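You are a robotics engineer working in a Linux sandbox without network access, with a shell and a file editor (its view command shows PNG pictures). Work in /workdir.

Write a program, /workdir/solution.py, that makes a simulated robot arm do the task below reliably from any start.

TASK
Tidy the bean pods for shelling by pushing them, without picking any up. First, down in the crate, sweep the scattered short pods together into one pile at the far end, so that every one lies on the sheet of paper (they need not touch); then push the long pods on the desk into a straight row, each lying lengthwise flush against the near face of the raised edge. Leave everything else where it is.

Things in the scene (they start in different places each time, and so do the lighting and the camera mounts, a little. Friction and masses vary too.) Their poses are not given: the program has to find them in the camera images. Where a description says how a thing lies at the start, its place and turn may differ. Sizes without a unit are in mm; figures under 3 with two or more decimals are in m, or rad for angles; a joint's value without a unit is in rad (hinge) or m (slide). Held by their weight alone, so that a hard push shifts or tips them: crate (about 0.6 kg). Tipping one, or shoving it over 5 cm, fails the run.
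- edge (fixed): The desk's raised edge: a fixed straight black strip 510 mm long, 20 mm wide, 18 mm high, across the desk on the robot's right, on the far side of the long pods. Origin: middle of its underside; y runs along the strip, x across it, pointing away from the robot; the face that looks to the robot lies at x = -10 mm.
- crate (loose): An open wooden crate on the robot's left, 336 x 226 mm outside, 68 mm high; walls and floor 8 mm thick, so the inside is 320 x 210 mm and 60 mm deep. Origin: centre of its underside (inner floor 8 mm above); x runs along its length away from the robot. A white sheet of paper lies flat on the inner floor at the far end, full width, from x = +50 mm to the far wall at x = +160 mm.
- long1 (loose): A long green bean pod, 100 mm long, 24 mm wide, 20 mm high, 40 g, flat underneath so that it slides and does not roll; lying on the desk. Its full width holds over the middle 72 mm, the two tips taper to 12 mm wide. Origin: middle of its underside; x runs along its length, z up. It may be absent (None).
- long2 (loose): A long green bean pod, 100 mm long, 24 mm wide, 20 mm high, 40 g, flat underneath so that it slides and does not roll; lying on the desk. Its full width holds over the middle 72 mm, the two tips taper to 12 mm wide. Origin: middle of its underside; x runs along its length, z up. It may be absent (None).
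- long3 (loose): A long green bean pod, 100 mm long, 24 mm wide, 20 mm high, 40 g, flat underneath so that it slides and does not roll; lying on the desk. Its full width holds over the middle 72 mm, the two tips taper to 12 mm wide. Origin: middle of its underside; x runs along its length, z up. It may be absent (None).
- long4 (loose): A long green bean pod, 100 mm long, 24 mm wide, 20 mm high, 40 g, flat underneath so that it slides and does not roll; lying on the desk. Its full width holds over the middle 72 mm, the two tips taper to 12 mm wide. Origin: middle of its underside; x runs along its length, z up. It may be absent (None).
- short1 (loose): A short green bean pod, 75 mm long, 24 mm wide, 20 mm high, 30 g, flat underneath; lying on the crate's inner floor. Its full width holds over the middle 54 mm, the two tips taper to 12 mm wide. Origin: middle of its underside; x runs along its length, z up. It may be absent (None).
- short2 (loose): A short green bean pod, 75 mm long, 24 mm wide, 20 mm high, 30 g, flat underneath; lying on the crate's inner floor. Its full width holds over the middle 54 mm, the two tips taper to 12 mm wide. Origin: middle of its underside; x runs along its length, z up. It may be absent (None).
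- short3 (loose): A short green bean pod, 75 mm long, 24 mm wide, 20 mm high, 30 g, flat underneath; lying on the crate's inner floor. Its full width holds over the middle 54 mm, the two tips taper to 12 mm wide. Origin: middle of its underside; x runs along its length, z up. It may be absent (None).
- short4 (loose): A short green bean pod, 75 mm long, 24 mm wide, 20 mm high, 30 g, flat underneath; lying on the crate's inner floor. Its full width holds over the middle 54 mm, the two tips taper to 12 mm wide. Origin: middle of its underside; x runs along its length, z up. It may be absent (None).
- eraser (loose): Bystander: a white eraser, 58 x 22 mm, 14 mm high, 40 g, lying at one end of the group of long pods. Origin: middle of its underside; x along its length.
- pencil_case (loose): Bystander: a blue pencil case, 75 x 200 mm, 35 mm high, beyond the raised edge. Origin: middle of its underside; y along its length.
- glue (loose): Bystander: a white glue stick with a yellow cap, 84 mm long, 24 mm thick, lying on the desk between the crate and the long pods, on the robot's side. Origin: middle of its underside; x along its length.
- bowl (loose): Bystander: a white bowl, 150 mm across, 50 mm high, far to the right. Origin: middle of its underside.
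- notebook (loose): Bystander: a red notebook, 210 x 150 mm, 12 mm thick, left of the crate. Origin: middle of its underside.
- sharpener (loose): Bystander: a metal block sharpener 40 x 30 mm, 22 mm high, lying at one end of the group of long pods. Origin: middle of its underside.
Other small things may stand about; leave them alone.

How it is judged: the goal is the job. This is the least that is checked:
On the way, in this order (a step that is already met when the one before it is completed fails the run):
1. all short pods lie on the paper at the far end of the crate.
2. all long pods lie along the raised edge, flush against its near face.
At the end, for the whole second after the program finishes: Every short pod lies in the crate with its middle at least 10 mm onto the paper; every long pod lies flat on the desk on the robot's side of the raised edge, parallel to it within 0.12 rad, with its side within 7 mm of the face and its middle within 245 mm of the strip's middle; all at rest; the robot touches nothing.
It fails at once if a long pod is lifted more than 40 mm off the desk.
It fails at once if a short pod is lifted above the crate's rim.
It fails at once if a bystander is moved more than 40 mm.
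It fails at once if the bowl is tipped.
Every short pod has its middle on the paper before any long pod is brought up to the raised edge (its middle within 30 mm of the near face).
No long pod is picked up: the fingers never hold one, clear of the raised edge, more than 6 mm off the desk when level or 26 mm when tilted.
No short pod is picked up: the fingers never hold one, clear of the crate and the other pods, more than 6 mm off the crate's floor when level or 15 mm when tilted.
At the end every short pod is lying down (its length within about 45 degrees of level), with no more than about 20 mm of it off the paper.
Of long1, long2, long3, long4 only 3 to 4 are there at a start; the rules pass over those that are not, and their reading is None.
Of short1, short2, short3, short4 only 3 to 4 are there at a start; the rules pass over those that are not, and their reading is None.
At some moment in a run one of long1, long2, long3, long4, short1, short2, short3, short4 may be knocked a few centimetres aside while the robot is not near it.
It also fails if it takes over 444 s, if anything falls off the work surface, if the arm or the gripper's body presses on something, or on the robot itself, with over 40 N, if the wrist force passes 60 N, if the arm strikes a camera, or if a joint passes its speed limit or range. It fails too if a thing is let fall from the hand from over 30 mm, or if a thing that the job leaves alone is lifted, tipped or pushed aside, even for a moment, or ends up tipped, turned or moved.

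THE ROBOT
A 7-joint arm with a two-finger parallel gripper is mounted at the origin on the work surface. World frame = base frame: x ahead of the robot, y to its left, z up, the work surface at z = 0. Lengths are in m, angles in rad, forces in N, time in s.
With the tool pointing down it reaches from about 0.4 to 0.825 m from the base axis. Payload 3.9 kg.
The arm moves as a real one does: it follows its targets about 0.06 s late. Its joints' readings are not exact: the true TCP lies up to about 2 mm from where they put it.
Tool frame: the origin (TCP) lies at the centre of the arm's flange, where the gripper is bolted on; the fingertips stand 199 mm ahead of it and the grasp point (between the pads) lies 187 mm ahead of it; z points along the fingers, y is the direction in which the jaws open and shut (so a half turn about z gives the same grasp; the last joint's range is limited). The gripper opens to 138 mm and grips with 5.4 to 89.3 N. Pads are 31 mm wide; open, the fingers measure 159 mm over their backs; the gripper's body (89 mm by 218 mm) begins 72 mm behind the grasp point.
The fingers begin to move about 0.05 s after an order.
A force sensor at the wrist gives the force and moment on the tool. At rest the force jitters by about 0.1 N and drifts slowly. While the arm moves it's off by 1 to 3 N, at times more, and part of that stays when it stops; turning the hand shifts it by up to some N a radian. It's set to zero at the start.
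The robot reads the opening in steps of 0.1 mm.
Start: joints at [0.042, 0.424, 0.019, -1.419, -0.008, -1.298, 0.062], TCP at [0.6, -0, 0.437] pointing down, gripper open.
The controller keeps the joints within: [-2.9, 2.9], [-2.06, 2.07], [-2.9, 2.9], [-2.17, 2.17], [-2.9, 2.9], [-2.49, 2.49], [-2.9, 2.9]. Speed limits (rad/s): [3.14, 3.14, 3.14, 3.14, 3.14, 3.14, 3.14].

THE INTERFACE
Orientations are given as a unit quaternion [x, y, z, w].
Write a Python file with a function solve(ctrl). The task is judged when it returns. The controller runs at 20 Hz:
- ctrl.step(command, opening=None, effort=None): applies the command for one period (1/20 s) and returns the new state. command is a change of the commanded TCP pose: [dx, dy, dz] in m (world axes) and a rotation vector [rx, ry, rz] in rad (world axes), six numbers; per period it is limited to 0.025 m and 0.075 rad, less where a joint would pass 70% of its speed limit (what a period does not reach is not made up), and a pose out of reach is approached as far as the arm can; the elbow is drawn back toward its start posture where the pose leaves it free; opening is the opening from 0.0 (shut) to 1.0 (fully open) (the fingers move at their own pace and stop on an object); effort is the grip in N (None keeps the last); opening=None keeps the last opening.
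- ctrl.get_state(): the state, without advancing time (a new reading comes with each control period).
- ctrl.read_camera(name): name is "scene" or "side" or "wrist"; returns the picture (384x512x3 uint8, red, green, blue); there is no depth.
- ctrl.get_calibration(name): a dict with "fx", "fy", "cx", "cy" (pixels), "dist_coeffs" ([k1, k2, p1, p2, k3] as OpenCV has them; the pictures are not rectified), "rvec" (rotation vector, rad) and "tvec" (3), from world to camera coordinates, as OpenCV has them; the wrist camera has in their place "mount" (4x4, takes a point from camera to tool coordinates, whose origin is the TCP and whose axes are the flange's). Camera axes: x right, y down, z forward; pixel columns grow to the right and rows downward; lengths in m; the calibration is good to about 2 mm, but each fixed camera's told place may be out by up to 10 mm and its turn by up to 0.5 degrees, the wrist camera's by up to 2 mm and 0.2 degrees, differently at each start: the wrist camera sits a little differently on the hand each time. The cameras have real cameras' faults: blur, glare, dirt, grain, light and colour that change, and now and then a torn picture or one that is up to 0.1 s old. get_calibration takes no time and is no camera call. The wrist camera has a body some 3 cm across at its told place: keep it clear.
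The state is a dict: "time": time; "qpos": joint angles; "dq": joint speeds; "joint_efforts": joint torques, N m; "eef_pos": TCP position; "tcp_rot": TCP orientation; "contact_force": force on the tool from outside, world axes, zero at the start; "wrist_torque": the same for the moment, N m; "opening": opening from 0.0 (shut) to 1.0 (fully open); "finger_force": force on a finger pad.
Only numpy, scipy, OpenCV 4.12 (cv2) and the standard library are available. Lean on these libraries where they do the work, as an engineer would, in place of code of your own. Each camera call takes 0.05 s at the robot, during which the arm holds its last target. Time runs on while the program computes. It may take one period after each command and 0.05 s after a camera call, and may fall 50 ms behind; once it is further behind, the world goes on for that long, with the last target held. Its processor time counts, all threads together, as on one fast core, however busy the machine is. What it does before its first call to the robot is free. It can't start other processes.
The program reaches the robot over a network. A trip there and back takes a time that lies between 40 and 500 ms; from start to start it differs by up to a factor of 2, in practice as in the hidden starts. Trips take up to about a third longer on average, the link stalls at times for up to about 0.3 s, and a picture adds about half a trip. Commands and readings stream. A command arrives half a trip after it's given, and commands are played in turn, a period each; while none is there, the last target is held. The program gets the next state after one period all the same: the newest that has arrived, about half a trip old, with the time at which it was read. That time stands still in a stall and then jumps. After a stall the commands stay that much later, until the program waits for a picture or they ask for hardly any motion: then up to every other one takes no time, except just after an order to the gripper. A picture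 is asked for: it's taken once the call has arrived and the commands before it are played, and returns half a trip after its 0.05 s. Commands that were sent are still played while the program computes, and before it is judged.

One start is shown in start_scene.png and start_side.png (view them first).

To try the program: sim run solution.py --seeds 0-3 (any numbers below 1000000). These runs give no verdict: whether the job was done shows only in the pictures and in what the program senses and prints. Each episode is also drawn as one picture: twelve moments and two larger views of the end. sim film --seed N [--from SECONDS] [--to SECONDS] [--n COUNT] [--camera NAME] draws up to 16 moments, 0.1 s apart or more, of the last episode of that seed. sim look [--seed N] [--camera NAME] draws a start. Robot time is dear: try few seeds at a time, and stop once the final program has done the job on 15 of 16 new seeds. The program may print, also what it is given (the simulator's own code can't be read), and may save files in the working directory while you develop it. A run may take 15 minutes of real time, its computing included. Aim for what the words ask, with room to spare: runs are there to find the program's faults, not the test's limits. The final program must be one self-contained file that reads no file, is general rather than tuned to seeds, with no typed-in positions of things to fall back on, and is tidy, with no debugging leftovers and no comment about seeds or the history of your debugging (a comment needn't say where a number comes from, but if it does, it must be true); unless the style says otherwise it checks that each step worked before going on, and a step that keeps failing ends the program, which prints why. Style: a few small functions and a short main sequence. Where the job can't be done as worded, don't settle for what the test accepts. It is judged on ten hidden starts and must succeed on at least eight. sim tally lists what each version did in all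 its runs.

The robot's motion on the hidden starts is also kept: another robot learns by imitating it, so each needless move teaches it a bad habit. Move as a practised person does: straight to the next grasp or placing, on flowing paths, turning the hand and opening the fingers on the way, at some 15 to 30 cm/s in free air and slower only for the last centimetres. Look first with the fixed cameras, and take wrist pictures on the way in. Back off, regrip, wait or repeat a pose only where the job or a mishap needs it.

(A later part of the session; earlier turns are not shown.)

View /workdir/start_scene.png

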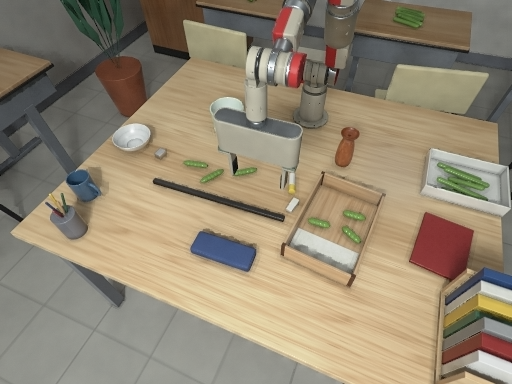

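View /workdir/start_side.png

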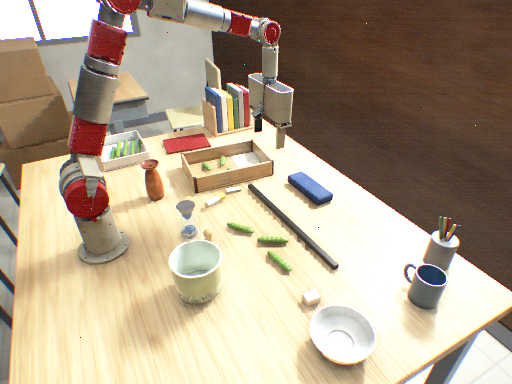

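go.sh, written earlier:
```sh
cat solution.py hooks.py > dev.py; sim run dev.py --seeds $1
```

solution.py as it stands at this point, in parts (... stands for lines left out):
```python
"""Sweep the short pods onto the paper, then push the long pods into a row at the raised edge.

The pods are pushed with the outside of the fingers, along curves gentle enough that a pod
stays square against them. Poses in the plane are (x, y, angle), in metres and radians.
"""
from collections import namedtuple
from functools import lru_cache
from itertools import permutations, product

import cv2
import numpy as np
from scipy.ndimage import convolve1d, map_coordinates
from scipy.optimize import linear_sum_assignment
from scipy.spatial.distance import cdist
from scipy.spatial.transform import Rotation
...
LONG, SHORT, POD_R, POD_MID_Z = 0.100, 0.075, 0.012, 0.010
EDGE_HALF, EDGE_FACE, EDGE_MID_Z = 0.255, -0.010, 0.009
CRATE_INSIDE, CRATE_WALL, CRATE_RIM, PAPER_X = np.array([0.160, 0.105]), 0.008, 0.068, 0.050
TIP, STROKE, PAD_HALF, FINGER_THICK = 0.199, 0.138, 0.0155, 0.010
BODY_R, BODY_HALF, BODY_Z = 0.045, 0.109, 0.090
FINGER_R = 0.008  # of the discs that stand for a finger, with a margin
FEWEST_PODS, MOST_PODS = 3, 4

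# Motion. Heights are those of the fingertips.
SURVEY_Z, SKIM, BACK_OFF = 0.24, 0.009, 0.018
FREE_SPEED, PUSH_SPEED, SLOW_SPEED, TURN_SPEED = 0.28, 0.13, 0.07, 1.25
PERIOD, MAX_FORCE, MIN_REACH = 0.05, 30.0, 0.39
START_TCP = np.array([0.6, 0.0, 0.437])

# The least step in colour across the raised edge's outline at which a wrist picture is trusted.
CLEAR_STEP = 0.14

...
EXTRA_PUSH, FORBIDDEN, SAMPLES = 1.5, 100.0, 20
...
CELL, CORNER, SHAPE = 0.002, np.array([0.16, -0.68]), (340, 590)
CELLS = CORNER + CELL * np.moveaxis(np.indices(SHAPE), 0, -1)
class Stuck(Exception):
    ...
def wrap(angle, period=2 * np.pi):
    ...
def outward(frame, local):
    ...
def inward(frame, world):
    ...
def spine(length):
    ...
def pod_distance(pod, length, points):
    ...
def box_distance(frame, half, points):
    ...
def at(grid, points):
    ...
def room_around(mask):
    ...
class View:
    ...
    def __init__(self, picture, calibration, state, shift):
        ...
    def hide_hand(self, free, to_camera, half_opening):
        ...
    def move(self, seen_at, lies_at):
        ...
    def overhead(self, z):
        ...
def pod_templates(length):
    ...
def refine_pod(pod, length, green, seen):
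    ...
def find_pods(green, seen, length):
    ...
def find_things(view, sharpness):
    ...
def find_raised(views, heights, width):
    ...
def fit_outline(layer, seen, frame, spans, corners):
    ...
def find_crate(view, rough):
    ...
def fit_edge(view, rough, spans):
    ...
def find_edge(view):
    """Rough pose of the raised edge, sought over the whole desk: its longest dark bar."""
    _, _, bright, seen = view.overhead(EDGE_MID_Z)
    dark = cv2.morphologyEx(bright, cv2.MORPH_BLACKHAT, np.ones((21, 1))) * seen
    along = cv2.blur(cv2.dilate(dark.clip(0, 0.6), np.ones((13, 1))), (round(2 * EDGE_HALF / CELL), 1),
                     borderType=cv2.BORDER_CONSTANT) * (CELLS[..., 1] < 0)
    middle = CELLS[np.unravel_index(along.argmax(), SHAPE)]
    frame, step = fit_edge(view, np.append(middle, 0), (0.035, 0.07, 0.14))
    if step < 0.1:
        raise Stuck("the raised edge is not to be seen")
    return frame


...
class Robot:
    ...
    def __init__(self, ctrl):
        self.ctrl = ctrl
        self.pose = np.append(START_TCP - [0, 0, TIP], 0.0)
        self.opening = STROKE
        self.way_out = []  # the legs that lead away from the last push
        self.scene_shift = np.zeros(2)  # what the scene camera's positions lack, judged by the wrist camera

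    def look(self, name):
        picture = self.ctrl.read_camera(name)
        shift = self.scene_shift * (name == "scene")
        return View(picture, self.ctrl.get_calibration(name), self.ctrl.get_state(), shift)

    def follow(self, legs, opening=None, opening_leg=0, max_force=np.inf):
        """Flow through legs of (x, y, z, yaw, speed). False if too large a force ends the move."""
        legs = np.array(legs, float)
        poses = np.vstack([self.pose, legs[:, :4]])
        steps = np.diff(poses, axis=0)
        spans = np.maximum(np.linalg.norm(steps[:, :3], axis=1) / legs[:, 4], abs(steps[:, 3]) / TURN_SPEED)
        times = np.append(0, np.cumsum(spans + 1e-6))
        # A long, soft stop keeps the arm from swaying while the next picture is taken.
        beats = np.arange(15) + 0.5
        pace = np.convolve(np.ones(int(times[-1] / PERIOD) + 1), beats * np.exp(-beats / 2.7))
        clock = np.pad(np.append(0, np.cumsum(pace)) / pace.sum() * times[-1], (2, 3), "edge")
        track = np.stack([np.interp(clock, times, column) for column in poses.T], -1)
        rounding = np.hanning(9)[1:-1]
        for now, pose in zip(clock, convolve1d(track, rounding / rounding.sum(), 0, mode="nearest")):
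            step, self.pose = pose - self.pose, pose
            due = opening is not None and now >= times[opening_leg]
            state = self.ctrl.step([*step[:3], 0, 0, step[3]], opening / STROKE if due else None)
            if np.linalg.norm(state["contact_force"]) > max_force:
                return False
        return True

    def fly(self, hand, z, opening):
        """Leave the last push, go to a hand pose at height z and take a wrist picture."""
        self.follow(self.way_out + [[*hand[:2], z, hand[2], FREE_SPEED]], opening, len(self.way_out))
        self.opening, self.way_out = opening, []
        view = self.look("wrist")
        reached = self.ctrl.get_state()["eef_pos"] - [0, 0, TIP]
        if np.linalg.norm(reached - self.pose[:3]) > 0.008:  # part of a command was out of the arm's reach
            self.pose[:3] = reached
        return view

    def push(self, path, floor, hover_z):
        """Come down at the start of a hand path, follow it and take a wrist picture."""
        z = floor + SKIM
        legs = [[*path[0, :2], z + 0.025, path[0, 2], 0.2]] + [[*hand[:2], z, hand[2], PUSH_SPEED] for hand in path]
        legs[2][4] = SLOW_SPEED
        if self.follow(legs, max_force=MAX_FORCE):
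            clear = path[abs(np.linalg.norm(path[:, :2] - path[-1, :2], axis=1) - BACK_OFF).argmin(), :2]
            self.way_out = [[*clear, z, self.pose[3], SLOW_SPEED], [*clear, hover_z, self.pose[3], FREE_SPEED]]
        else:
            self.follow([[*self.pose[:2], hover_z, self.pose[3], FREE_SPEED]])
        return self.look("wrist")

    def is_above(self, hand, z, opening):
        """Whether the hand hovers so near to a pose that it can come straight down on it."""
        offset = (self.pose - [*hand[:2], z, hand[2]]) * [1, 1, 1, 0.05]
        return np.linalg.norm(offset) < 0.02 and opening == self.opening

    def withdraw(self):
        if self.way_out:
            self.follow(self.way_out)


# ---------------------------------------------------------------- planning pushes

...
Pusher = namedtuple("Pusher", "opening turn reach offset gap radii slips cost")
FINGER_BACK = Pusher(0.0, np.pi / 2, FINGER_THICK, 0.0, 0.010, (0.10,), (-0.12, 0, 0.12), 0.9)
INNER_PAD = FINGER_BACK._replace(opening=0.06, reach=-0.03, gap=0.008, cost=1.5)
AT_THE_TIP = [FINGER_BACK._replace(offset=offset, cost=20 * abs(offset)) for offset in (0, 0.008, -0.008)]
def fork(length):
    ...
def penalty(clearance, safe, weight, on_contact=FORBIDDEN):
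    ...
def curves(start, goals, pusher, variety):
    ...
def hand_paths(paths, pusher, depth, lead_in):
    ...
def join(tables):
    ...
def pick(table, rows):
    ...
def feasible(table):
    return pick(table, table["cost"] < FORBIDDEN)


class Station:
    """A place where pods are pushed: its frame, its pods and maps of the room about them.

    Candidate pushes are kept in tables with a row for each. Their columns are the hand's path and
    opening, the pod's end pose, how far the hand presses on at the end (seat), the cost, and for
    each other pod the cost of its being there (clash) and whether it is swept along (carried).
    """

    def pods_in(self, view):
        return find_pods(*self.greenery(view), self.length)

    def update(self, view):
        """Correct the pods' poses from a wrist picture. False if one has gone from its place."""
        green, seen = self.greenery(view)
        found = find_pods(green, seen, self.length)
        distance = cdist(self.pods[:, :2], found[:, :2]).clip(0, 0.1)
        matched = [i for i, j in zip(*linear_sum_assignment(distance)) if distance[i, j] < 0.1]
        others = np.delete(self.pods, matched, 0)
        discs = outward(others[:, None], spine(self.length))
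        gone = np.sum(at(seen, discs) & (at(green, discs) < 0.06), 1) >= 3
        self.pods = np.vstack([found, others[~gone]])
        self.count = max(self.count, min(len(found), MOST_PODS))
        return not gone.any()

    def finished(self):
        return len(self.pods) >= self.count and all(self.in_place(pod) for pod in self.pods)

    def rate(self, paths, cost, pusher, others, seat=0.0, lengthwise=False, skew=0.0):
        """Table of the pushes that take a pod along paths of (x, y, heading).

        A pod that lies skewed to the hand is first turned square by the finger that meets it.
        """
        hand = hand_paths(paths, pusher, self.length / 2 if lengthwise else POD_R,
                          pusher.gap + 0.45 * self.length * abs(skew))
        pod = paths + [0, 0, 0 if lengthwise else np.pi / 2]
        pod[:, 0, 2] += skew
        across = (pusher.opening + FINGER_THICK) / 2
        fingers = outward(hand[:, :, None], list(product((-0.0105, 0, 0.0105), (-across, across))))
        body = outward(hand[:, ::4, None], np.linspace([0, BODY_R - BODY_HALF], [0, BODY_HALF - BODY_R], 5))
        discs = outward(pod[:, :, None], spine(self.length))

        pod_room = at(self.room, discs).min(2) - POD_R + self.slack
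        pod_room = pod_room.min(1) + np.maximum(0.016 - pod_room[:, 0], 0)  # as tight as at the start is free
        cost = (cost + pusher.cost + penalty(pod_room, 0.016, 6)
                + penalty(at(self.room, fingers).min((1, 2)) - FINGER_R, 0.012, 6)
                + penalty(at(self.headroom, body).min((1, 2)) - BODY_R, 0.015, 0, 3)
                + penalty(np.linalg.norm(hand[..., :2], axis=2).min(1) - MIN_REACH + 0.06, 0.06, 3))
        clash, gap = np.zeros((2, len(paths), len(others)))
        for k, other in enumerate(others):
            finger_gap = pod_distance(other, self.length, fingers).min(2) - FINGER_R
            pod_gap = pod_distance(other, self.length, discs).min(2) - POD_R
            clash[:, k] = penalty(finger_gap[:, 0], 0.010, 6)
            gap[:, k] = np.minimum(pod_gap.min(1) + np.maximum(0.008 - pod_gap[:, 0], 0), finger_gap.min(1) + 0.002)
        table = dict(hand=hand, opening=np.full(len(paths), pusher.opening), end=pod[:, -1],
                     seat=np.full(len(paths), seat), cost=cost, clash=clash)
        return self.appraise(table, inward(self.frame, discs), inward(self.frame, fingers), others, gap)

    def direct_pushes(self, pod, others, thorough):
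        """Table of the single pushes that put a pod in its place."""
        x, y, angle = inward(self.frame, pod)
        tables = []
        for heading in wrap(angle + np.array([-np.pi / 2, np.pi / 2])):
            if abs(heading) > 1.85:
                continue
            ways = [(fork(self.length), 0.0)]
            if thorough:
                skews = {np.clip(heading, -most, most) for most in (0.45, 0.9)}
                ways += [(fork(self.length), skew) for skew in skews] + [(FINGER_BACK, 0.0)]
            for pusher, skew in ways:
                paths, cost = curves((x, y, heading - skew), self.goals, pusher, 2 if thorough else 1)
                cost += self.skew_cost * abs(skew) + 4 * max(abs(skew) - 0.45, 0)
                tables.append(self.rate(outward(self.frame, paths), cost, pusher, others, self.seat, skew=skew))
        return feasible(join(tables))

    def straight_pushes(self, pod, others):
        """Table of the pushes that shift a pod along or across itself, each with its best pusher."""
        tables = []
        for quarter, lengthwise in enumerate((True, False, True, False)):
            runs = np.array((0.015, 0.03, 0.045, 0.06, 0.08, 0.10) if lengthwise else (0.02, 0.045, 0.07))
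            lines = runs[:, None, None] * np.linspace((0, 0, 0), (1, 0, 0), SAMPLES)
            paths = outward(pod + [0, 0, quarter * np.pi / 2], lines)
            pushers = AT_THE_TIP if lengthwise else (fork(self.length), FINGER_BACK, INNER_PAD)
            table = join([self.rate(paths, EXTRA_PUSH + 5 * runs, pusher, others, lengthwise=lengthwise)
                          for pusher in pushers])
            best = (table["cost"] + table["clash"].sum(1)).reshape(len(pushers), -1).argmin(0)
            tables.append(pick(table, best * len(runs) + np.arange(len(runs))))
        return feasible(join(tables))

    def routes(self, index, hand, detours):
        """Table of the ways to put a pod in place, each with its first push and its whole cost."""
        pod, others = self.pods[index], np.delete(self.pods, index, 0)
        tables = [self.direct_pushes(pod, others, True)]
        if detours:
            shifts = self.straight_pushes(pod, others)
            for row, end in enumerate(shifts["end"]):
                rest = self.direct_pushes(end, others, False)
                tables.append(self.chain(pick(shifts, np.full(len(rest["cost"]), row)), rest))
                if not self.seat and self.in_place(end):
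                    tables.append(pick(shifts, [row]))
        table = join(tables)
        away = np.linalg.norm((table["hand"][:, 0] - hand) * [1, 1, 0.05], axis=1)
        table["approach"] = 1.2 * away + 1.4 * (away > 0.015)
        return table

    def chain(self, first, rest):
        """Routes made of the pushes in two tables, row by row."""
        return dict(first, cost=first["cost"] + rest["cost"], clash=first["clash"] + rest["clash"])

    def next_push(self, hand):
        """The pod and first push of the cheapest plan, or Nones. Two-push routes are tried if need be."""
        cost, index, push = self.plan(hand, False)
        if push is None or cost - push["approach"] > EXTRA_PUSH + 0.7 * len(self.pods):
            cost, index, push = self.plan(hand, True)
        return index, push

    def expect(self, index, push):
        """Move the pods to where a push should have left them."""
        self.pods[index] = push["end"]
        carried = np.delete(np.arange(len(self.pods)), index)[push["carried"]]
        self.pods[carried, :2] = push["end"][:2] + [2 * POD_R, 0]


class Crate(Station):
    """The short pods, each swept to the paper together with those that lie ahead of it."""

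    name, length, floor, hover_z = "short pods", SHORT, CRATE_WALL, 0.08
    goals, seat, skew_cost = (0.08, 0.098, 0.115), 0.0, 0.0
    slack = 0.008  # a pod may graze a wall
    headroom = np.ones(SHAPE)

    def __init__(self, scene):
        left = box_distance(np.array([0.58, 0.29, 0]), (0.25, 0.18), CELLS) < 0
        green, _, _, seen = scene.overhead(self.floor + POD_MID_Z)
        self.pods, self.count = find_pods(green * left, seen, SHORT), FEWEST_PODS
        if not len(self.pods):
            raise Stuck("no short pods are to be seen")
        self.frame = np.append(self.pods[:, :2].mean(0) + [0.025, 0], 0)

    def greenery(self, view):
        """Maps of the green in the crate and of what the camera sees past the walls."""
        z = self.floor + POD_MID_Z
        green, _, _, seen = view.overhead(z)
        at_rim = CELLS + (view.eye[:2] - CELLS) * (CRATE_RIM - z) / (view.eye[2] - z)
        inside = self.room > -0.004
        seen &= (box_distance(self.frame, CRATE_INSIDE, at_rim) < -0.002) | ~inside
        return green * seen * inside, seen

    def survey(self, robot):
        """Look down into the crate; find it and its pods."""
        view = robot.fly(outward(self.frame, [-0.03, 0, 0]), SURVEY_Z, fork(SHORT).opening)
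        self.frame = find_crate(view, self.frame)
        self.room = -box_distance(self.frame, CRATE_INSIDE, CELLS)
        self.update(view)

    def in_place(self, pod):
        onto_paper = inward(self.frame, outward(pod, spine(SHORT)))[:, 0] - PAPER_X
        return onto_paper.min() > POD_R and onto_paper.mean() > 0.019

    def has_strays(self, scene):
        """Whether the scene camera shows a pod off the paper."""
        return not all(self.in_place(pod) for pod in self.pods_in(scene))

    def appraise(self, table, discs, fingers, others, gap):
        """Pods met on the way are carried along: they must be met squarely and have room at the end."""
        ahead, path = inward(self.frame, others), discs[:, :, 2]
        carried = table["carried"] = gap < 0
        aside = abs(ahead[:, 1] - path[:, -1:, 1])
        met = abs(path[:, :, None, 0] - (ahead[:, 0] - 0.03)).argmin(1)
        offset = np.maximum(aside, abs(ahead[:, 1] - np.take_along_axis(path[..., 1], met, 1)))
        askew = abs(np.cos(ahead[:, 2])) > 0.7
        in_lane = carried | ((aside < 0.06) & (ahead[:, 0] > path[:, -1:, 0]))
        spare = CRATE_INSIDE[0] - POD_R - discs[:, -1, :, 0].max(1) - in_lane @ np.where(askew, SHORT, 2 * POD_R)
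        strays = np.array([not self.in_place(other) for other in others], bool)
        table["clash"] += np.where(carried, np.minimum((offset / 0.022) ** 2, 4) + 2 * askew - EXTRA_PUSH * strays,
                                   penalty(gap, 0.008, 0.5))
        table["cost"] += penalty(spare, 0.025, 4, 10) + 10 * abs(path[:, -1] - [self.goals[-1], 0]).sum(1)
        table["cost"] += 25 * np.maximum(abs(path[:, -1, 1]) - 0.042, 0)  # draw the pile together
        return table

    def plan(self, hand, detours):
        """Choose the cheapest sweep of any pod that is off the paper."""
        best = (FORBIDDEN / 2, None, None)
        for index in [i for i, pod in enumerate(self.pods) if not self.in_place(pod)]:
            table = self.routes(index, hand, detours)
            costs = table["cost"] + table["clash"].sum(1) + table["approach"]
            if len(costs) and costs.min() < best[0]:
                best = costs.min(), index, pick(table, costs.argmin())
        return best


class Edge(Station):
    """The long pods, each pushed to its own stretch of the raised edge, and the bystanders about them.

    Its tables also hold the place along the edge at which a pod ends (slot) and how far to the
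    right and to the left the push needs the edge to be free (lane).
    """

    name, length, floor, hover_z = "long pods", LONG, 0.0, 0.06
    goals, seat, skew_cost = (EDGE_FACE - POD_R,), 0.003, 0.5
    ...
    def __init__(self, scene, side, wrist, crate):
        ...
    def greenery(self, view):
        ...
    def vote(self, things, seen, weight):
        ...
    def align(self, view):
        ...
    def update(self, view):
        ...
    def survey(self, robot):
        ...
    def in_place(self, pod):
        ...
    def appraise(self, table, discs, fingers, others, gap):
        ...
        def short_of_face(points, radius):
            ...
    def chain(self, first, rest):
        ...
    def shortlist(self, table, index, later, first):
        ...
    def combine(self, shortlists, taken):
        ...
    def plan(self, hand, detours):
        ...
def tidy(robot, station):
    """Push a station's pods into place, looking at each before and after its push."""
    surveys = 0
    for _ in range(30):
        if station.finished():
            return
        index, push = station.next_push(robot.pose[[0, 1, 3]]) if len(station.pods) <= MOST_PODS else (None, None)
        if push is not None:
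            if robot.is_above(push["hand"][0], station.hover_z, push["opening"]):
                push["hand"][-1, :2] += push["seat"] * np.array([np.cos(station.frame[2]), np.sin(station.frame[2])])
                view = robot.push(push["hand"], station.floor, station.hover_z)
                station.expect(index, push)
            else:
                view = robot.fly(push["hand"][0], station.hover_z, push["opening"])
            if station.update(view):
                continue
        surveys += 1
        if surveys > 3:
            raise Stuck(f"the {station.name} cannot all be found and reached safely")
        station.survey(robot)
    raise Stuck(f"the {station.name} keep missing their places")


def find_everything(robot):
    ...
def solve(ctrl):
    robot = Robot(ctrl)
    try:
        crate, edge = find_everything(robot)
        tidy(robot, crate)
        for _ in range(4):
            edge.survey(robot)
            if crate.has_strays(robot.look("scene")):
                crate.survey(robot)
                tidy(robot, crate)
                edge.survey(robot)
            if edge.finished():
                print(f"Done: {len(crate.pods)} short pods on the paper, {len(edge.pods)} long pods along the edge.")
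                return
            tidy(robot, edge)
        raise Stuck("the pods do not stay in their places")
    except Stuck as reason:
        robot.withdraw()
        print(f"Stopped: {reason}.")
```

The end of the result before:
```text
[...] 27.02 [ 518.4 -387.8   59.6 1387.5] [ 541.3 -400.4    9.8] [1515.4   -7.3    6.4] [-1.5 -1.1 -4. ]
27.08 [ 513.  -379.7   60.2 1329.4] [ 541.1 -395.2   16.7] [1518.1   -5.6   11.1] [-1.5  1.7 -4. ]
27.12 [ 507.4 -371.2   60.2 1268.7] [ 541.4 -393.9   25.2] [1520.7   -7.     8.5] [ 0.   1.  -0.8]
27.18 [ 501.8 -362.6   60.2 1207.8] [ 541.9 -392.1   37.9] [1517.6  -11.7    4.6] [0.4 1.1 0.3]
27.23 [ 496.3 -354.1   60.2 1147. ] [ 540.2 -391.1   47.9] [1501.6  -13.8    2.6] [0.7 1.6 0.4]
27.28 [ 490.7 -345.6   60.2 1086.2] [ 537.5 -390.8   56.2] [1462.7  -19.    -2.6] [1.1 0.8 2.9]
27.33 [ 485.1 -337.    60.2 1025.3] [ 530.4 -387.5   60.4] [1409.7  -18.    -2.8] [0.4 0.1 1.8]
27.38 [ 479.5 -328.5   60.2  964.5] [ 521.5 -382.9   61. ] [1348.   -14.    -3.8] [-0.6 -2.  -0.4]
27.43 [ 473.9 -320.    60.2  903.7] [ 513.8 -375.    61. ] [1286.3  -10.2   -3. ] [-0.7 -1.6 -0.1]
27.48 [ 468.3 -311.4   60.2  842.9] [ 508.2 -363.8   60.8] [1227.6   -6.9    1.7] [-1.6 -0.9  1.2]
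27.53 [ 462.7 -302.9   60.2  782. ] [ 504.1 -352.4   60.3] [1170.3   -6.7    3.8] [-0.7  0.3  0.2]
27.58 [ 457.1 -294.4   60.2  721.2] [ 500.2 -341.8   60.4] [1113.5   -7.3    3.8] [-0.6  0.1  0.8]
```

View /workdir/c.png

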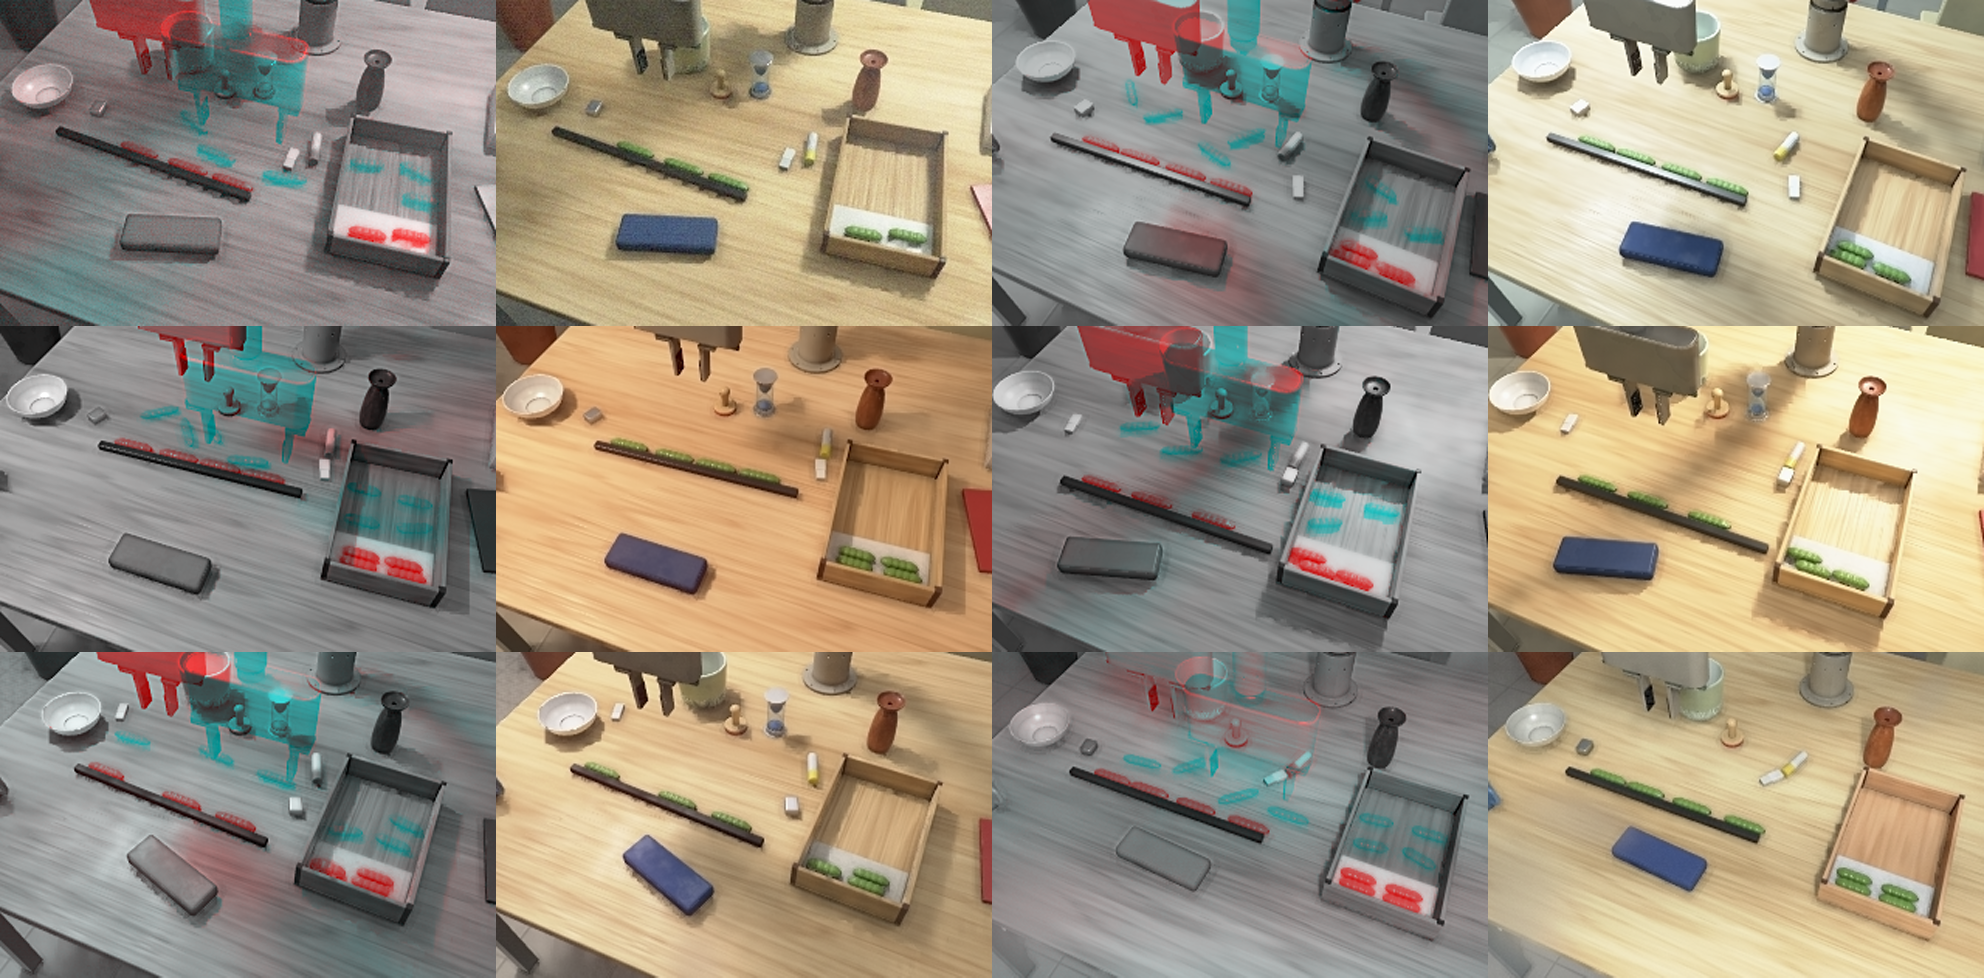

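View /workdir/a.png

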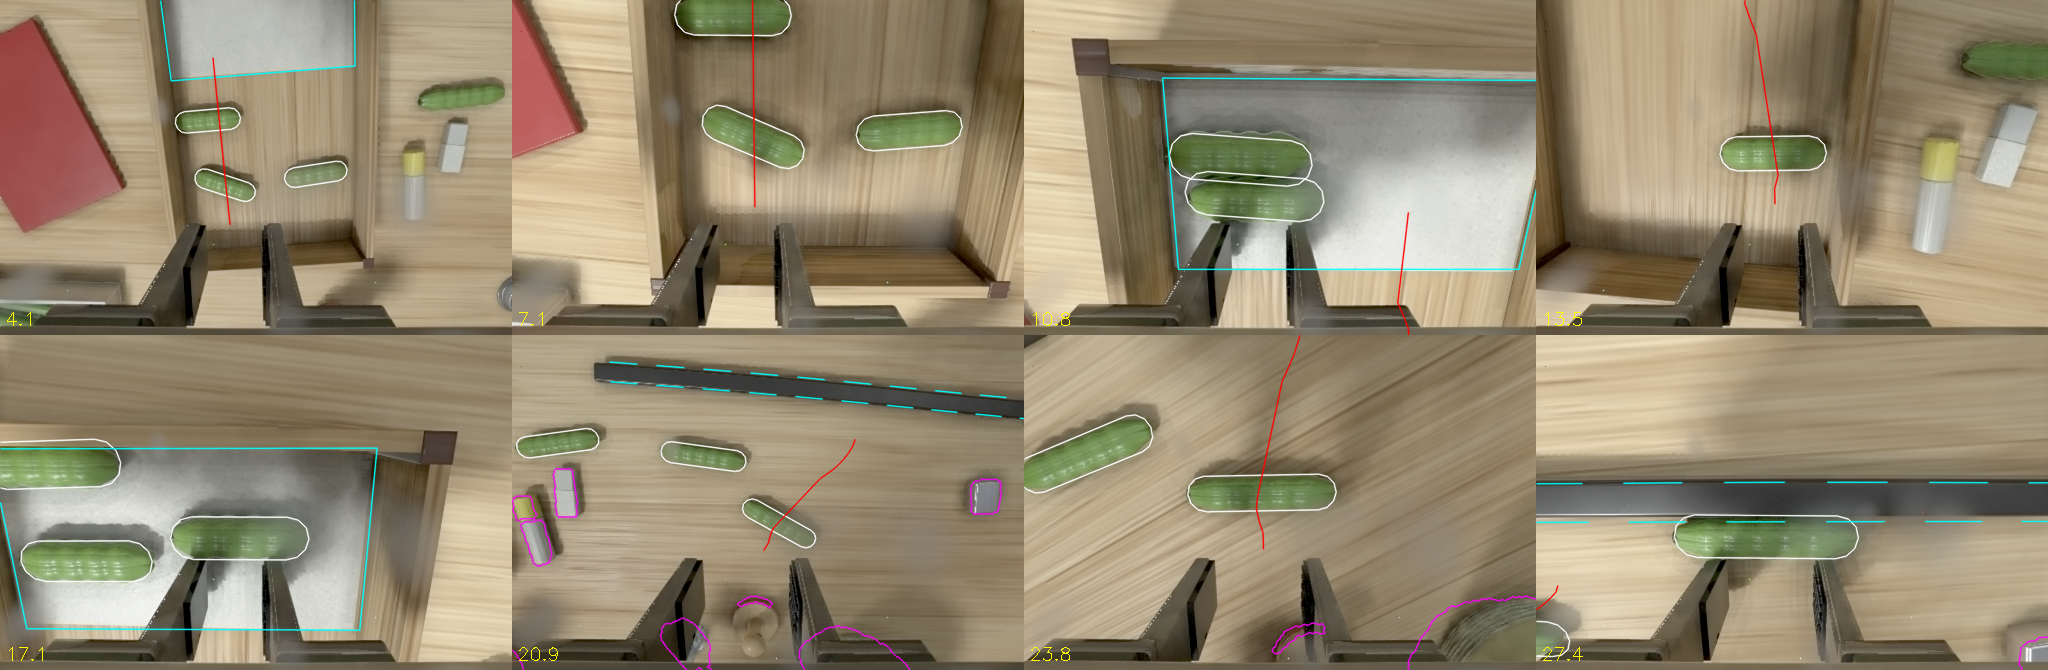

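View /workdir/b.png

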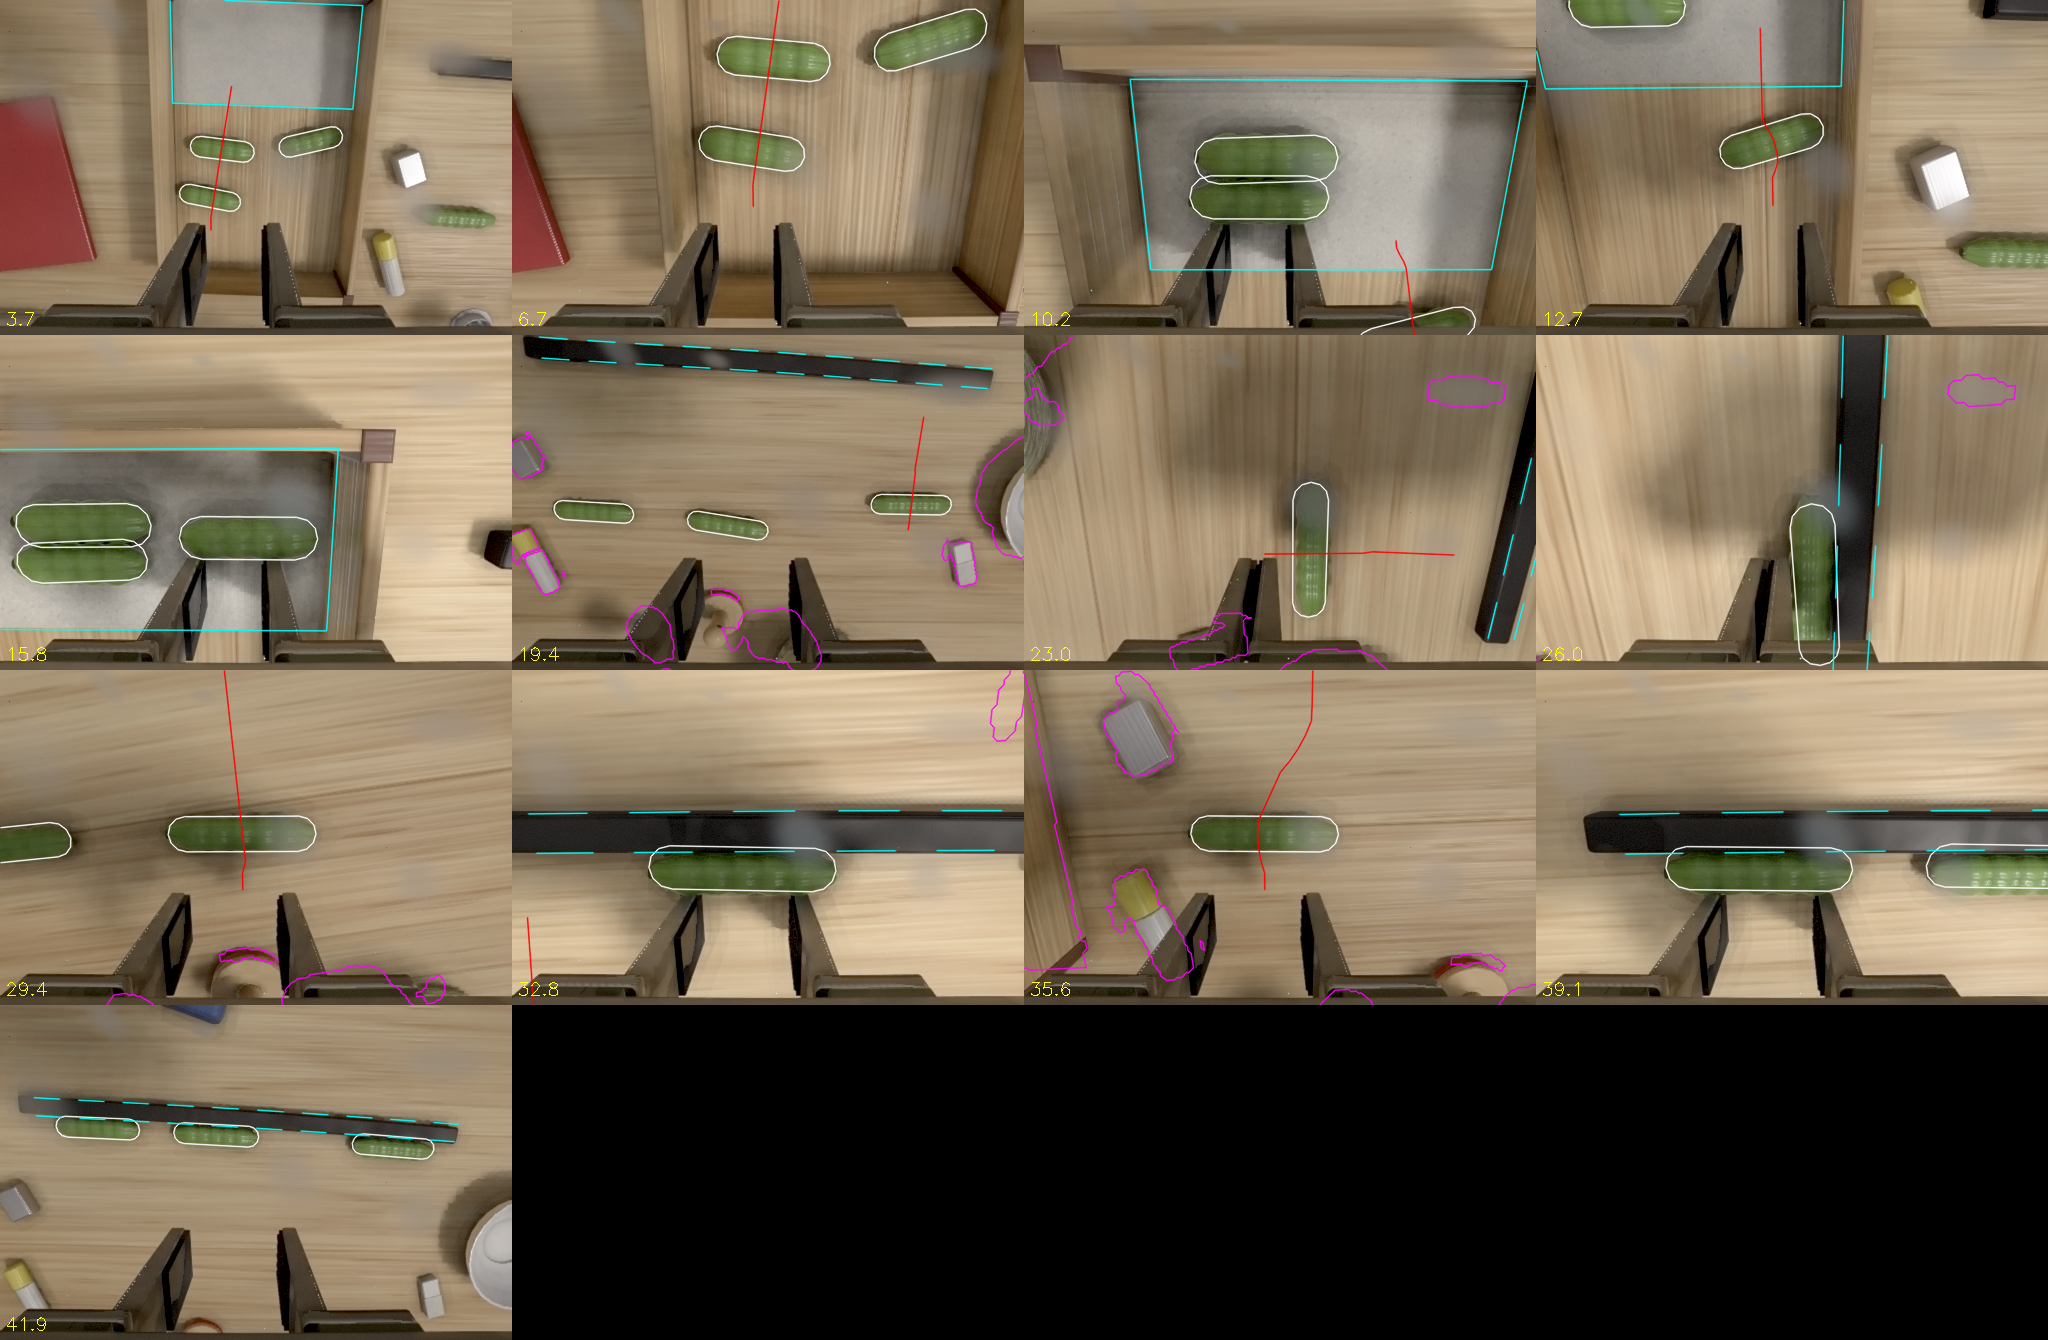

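```bash
cd /workdir; cp solution.py v1.py; python3 - <<'E'
s=open('solution.py').read()
def rep(a,b):
    global s
    assert a in s,a
    s=s.replace(a,b)
def between(a,b,new):
    global s
    i=s.index(a);j=s.index(b,i);s=s[:i]+new+s[j:]
rep("        self.way_out = []  # the legs that lead away from the last push\n","")
rep("def follow(self, legs, opening=None, opening_leg=0, max_force=np.inf):","def follow(self, legs, max_force=np.inf):")
rep('''        for now, pose in zip(clock, convolve1d(track, rounding / rounding.sum(), 0, mode="nearest")):''','''        for pose in convolve1d(track, rounding / rounding.sum(), 0, mode="nearest"):''')
rep('''            due = opening is not None and now >= times[opening_leg]
''','')
rep("opening / STROKE if due else None)","self.opening / STROKE)")
between("    def fly(","    def is_above",'''    def fly(self, hand, z, opening):
        """Go to a hand pose at height z, setting the fingers on the way, and take a wrist picture."""
        self.opening = opening
        self.follow([[*hand[:2], z, hand[2], FREE_SPEED]])
        view = self.look("wrist")
        reached = self.ctrl.get_state()["eef_pos"] - [0, 0, TIP]
        if np.linalg.norm(reached - self.pose[:3]) > 0.012:  # part of a command was out of the arm's reach
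            self.pose[:3] = reached
        return view

    def push(self, path, press, floor, hover_z):
        """In one move come down, follow a hand path, press on, back off and rise; take a wrist picture."""
        z, end = floor + SKIM, path[-1]
        speeds = [PUSH_SPEED, SLOW_SPEED] + [PUSH_SPEED] * (len(path) - 3) + [SLOW_SPEED]
        clear = path[abs(np.linalg.norm(path[:, :2] - end[:2], axis=1) - BACK_OFF).argmin(), :2]
        legs = [[*path[0, :2], z + 0.025, path[0, 2], 0.2],
                *([*hand[:2], z, hand[2], speed] for hand, speed in zip(path, speeds)),
                [*(end[:2] + press), z, end[2], PRESS_SPEED],
                [*clear, z, end[2], SLOW_SPEED],
                [*clear, hover_z, end[2], 0.2]]
        if not self.follow(legs, MAX_FORCE):
            self.follow([[*self.pose[:2], hover_z, self.pose[3], FREE_SPEED]])
        return self.look("wrist")

''')
between("\n    def withdraw(self):","\n\n# -----","")
rep("        robot.withdraw()\n","")
rep("SURVEY_Z, SKIM, BACK_OFF = 0.24, 0.009, 0.018","SURVEY_Z, SKIM, BACK_OFF = 0.24, 0.009, 0.015")
rep("FREE_SPEED, PUSH_SPEED, SLOW_SPEED, TURN_SPEED = 0.28, 0.13, 0.07, 1.25","FREE_SPEED, PUSH_SPEED, SLOW_SPEED, PRESS_SPEED, TURN_SPEED = 0.28, 0.13, 0.07, 0.014, 1.25")
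rep('''                push["hand"][-1, :2] += push["seat"] * np.array([np.cos(station.frame[2]), np.sin(station.frame[2])])
                view = robot.push(push["hand"], station.floor, station.hover_z)
''','''                press = outward([0, 0, station.frame[2]], [push["seat"], 0])
                view = robot.push(push["hand"], press, station.floor, station.hover_z)
''')
rep("(EDGE_FACE - POD_R,), 0.003, 0.5","(EDGE_FACE - POD_R,), 0.0045, 0.5")
rep("The pods are pushed with the outside of the fingers, along curves gentle enough that a pod\nstays square against them.","The pods are pushed with the fingertips, never gripped, along curves gentle enough that a pod\nstays square against them.")
rep("sought over the whole desk: its longest dark bar","the longest dark bar on the robot's right")
rep("Rough pose of the raised edge, the longest","Rough pose of the raised edge: the longest")
open('solution.py','w').write(s)
E
sed -n '/^class Robot/,/^Pusher/p' solution.py; sh go.sh 110-113 | tee run110.log | cut -c1-170
```

```text
class Robot:
    """The arm, with its commanded fingertip pose (x, y, z, yaw), and the cameras."""

    def __init__(self, ctrl):
        self.ctrl = ctrl
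        self.pose = np.append(START_TCP - [0, 0, TIP], 0.0)
        self.opening = STROKE
        self.scene_shift = np.zeros(2)  # what the scene camera's positions lack, judged by the wrist camera

    def look(self, name):
        picture = self.ctrl.read_camera(name)
        shift = self.scene_shift * (name == "scene")
        return View(picture, self.ctrl.get_calibration(name), self.ctrl.get_state(), shift)

    def follow(self, legs, max_force=np.inf):
        """Flow through legs of (x, y, z, yaw, speed). False if too large a force ends the move."""
        legs = np.array(legs, float)
        poses = np.vstack([self.pose, legs[:, :4]])
        steps = np.diff(poses, axis=0)
        spans = np.maximum(np.linalg.norm(steps[:, :3], axis=1) / legs[:, 4], abs(steps[:, 3]) / TURN_SPEED)
        times = np.append(0, np.cumsum(spans + 1e-6))
        # A long, soft stop keeps the arm from swaying while the next picture is taken.
        beats = np.arange(15) + 0.5
        pace = np.convolve(np.ones(int(times[-1] / PERIOD) + 1), beats * np.exp(-beats / 2.7))
        clock = np.pad(np.append(0, np.cumsum(pace)) / pace.sum() * times[-1], (2, 3), "edge")
        track = np.stack([np.interp(clock, times, column) for column in poses.T], -1)
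        rounding = np.hanning(9)[1:-1]
        for pose in convolve1d(track, rounding / rounding.sum(), 0, mode="nearest"):
            step, self.pose = pose - self.pose, pose
            state = self.ctrl.step([*step[:3], 0, 0, step[3]], self.opening / STROKE)
            if np.linalg.norm(state["contact_force"]) > max_force:
                return False
        return True

    def fly(self, hand, z, opening):
        """Go to a hand pose at height z, setting the fingers on the way, and take a wrist picture."""
        self.opening = opening
        self.follow([[*hand[:2], z, hand[2], FREE_SPEED]])
        view = self.look("wrist")
        reached = self.ctrl.get_state()["eef_pos"] - [0, 0, TIP]
        if np.linalg.norm(reached - self.pose[:3]) > 0.012:  # part of a command was out of the arm's reach
            self.pose[:3] = reached
        return view

    def push(self, path, press, floor, hover_z):
        """In one move come down, follow a hand path, press on, back off and rise; take a wrist picture."""
        z, end = floor + SKIM, path[-1]
        speeds = [PUSH_SPEED, SLOW_SPEED] + [PUSH_SPEED] * (len(path) - 3) + [SLOW_SPEED]
        clear = path[abs(np.linalg.norm(path[:, :2] - end[:2], axis=1) - BACK_OFF).argmin(), :2]
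        legs = [[*path[0, :2], z + 0.025, path[0, 2], 0.2],
                *([*hand[:2], z, hand[2], speed] for hand, speed in zip(path, speeds)),
                [*(end[:2] + press), z, end[2], PRESS_SPEED],
                [*clear, z, end[2], SLOW_SPEED],
                [*clear, hover_z, end[2], 0.2]]
        if not self.follow(legs, MAX_FORCE):
            self.follow([[*self.pose[:2], hover_z, self.pose[3], FREE_SPEED]])
        return self.look("wrist")

    def is_above(self, hand, z, opening):
        """Whether the hand hovers so near to a pose that it can come straight down on it."""
        offset = (self.pose - [*hand[:2], z, hand[2]]) * [1, 1, 1, 0.05]
        return np.linalg.norm(offset) < 0.02 and opening == self.opening


# ---------------------------------------------------------------- planning pushes

# How the hand meets a pod: the opening, the hand's turn from the pushing direction, the reach of
# the pushing face in that direction, the hand's offset to the side, the gap left on coming down,
# the radii and side slips that the pod will follow, and a cost.
Pusher = namedtuple("Pusher", "opening turn reach offset gap radii slips cost")
seed 110: ran (5.48 s, 0.25 s of it while the program computed)
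  peaks (forces smoothed over 0.04 s; joint_speed as a share of its limit): {'wrist_N': 2.6, 'joint_speed': 0.16}
  printed:
      3.6 look z0.24 short moved [11 12  9] n3 frame (546.4 272.9 0.02)[[-65, -51], [15, 50], [-70, 48]] 
    Stopped: the raised edge is not to be seen.
    d/r206922.pkl
seed 111: ran (49.73 s, 2.24 s of it while the program computed)
  peaks (forces smoothed over 0.04 s; joint_speed as a share of its limit): {'wrist_N': 6.8, 'joint_speed': 0.39}
  printed:
      3.5 look z0.24 short moved [5 5 4 4] n4 frame (509.3 243.9 0.05)[[10, -51], [-59, -65], [-61, 61], [8, 49]] 
      6.3 look z0.08 short moved [2 2 2 2] n4 frame (509.3 243.9 0.05) 
     10.3 PUSH F c0.9 turn 0.00 len 173 err(along,across,ang) (-4.3 0.4 -0.07) now (97.6 -45.4 -0.07) F [ 0. -0. -0.] n4 plan 0.26s 
     12.4 look z0.08 short moved [0 0 2 3] n4 frame (509.3 243.9 0.05) 
     16.4 PUSH F c1.0 turn -0.33 len 173 err(along,across,ang) (0.6 -1.1 -0.01) now (99.1 39.3 -0.01) F [ 0. -0. -1.] n4 plan 0.15s 
     19.8 look z0.24 long  moved [ 3  2  1 76] n4 frame (595.4 -202.3 0.03)[[-167, -70], [-149, -213], [-127, 180], [-177, 63]] 
       scene crate [[97, -47], [101, 41], [116, -38]] wrist [[95, -49], [122, -40], [99, 39], [119, 37]]
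     22.5 look z0.06 long  moved [0 0 2 3] n4 frame (595.4 -202.3 0.03) 
     26.4 PUSH F c0.2 turn 0.07 len 122 err(along,across,ang) (6.1 1.3 -0.01) now (-21.1 165.0 -0.02) F [ 0. -0. -0.] n4 plan 0.17s 
     28.6 look z0.06 long  moved [0 5 2 0] n4 frame (594.0 -202.3 0.04) 
     32.8 PUSH F c0.3 turn 0.27 len 168 err(along,across,ang) (0.0 -1.0 -0.02) now (-20.9 44.2 -0.02) F [ 0. -0. -0.] n4 plan 0.12s 
     34.8 look z0.06 long  moved [0 0 3 0] n4 frame (594.0 -202.3 0.04) 
     39.0 PUSH F c0.3 turn 0.57 len 158 err(along,across,ang) (-2.3 -1.4 -0.01) now (-20.9 -83.1 -0.01) F [ 0. -0. -0.] n4 plan 0.10s 
     41.1 look z0.06 long  moved [0 0 0 4] n4 frame (594.3 -202.3 0.04) 
     45.3 PUSH F c0.5 turn -0.08 len 161 err(along,across,ang) (-4.4 -1.6 -0.00) now (-20.8 -200.9 -0.01) F [ 0. -0. -0.] n4 plan 0.05s 
     47.8 look z0.24 long  moved [1 1 3 2] n4 frame (594.5 -202.3 0.04)[[-22, -83], [-22, 45], [-22, -201], [-21, 166]] 
       scene crate [[96, -47], [101, 40], [116, -38]] wrist [[95, -49], [122, -40], [99, 39], [119, 37]]
    Done: 4 short pods on the paper, 4 long pods along the edge.
    d/r249243.pkl
seed 112: ran (44.4 s, 1.98 s of it while the program computed)
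  peaks (forces smoothed over 0.04 s; joint_speed as a share of its limit): {'wrist_N': 7.98, 'joint_speed': 0.41}
  printed:
      3.4 look z0.24 short moved [5 7 8] n3 frame (511.3 284.9 -0.06)[[11, -60], [-68, -55], [1, 63]] 
      6.0 look z0.08 short moved [2 2 1] n3 frame (511.3 284.9 -0.06) 
      9.9 PUSH F c1.2 turn -0.04 len 176 err(along,across,ang) (-5.5 -4.1 0.02) now (102.1 -57.6 0.02) F [ 0. -0. -1.] n3 plan 0.15s 
     11.9 look z0.08 short moved [2 0 0] n3 frame (511.3 284.9 -0.06) 
     15.7 PUSH F c0.6 turn 0.00 len 148 err(along,across,ang) (-2.0 -0.6 -0.02) now (115.5 18.4 -0.02) F [ 0. -0. -0.] n3 plan 0.04s 
     19.0 look z0.24 long  moved [3 3 4] n3 frame (592.8 -184.4 -0.09)[[-193, -161], [-152, 211], [-142, -112]] 
       scene crate [[113, 19], [100, -53]] wrist [[116, 18], [100, -57], [119, -62]]
     21.9 look z0.06 long  moved [0 2 0] n3 frame (592.8 -184.4 -0.09) 
     26.9 PUSH F c3.1 turn -0.32 len 202 err(along,across,ang) (11.1 3.4 -0.02) now (-22.5 129.5 -0.03) F [ 0. -0. -1.] n3 plan 0.38s 
     29.4 look z0.06 long  moved [0 5 6] n3 frame (590.9 -184.2 -0.08) 
     33.2 PUSH B c1.2 turn -0.38 len 144 err(along,across,ang) (-10.2 -0.7 -0.01) now (-21.3 -61.6 -0.00) F [ 0. -1. -0.] n3 plan 0.06s 
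     35.4 look z0.06 long  moved [0 8 0] n3 frame (591.1 -184.3 -0.09) 
     39.7 PUSH B c1.6 turn -0.69 len 190 err(along,across,ang) (1.3 -1.8 0.00) now (-22.3 -179.8 -0.00) F [ 0. -0. -1.] n3 plan 0.04s 
     42.5 look z0.24 long  moved [3 4 1] n3 frame (592.0 -184.3 -0.08)[[-19, -58], [-19, -180], [-22, 130]] 
       scene crate [[113, 19], [100, -53]] wrist [[116, 18], [100, -57], [119, -62]]
    Done: 3 short pods on the paper, 3 long pods along the edge.
    d/r275465.pkl
seed 113: ran (6.01 s, 0.18 s of it while the program computed)
  peaks (forces smoothed over 0.04 s; joint_speed as a share of its limit): {'wrist_N': 2.61, 'joint_speed': 0.17}
  printed:
      4.0 look z0.24 short moved [ 8  7 11 10] n4 frame (499.6 276.7 -0.08)[[-67, -53], [-62, 48], [5, -45], [17, 51]] 
    Stopped: the raised edge is not to be seen.
    d/r225256.pkl
seed 110 drawn, picture: /workdir/pics/film_35_110.png
seed 111 drawn, picture: /workdir/pics/film_35_111.png
seed 112 drawn, picture: /workdir/pics/film_35_112.png
seed 113 drawn, picture: /workdir/pics/film_35_113.png
4 run
```

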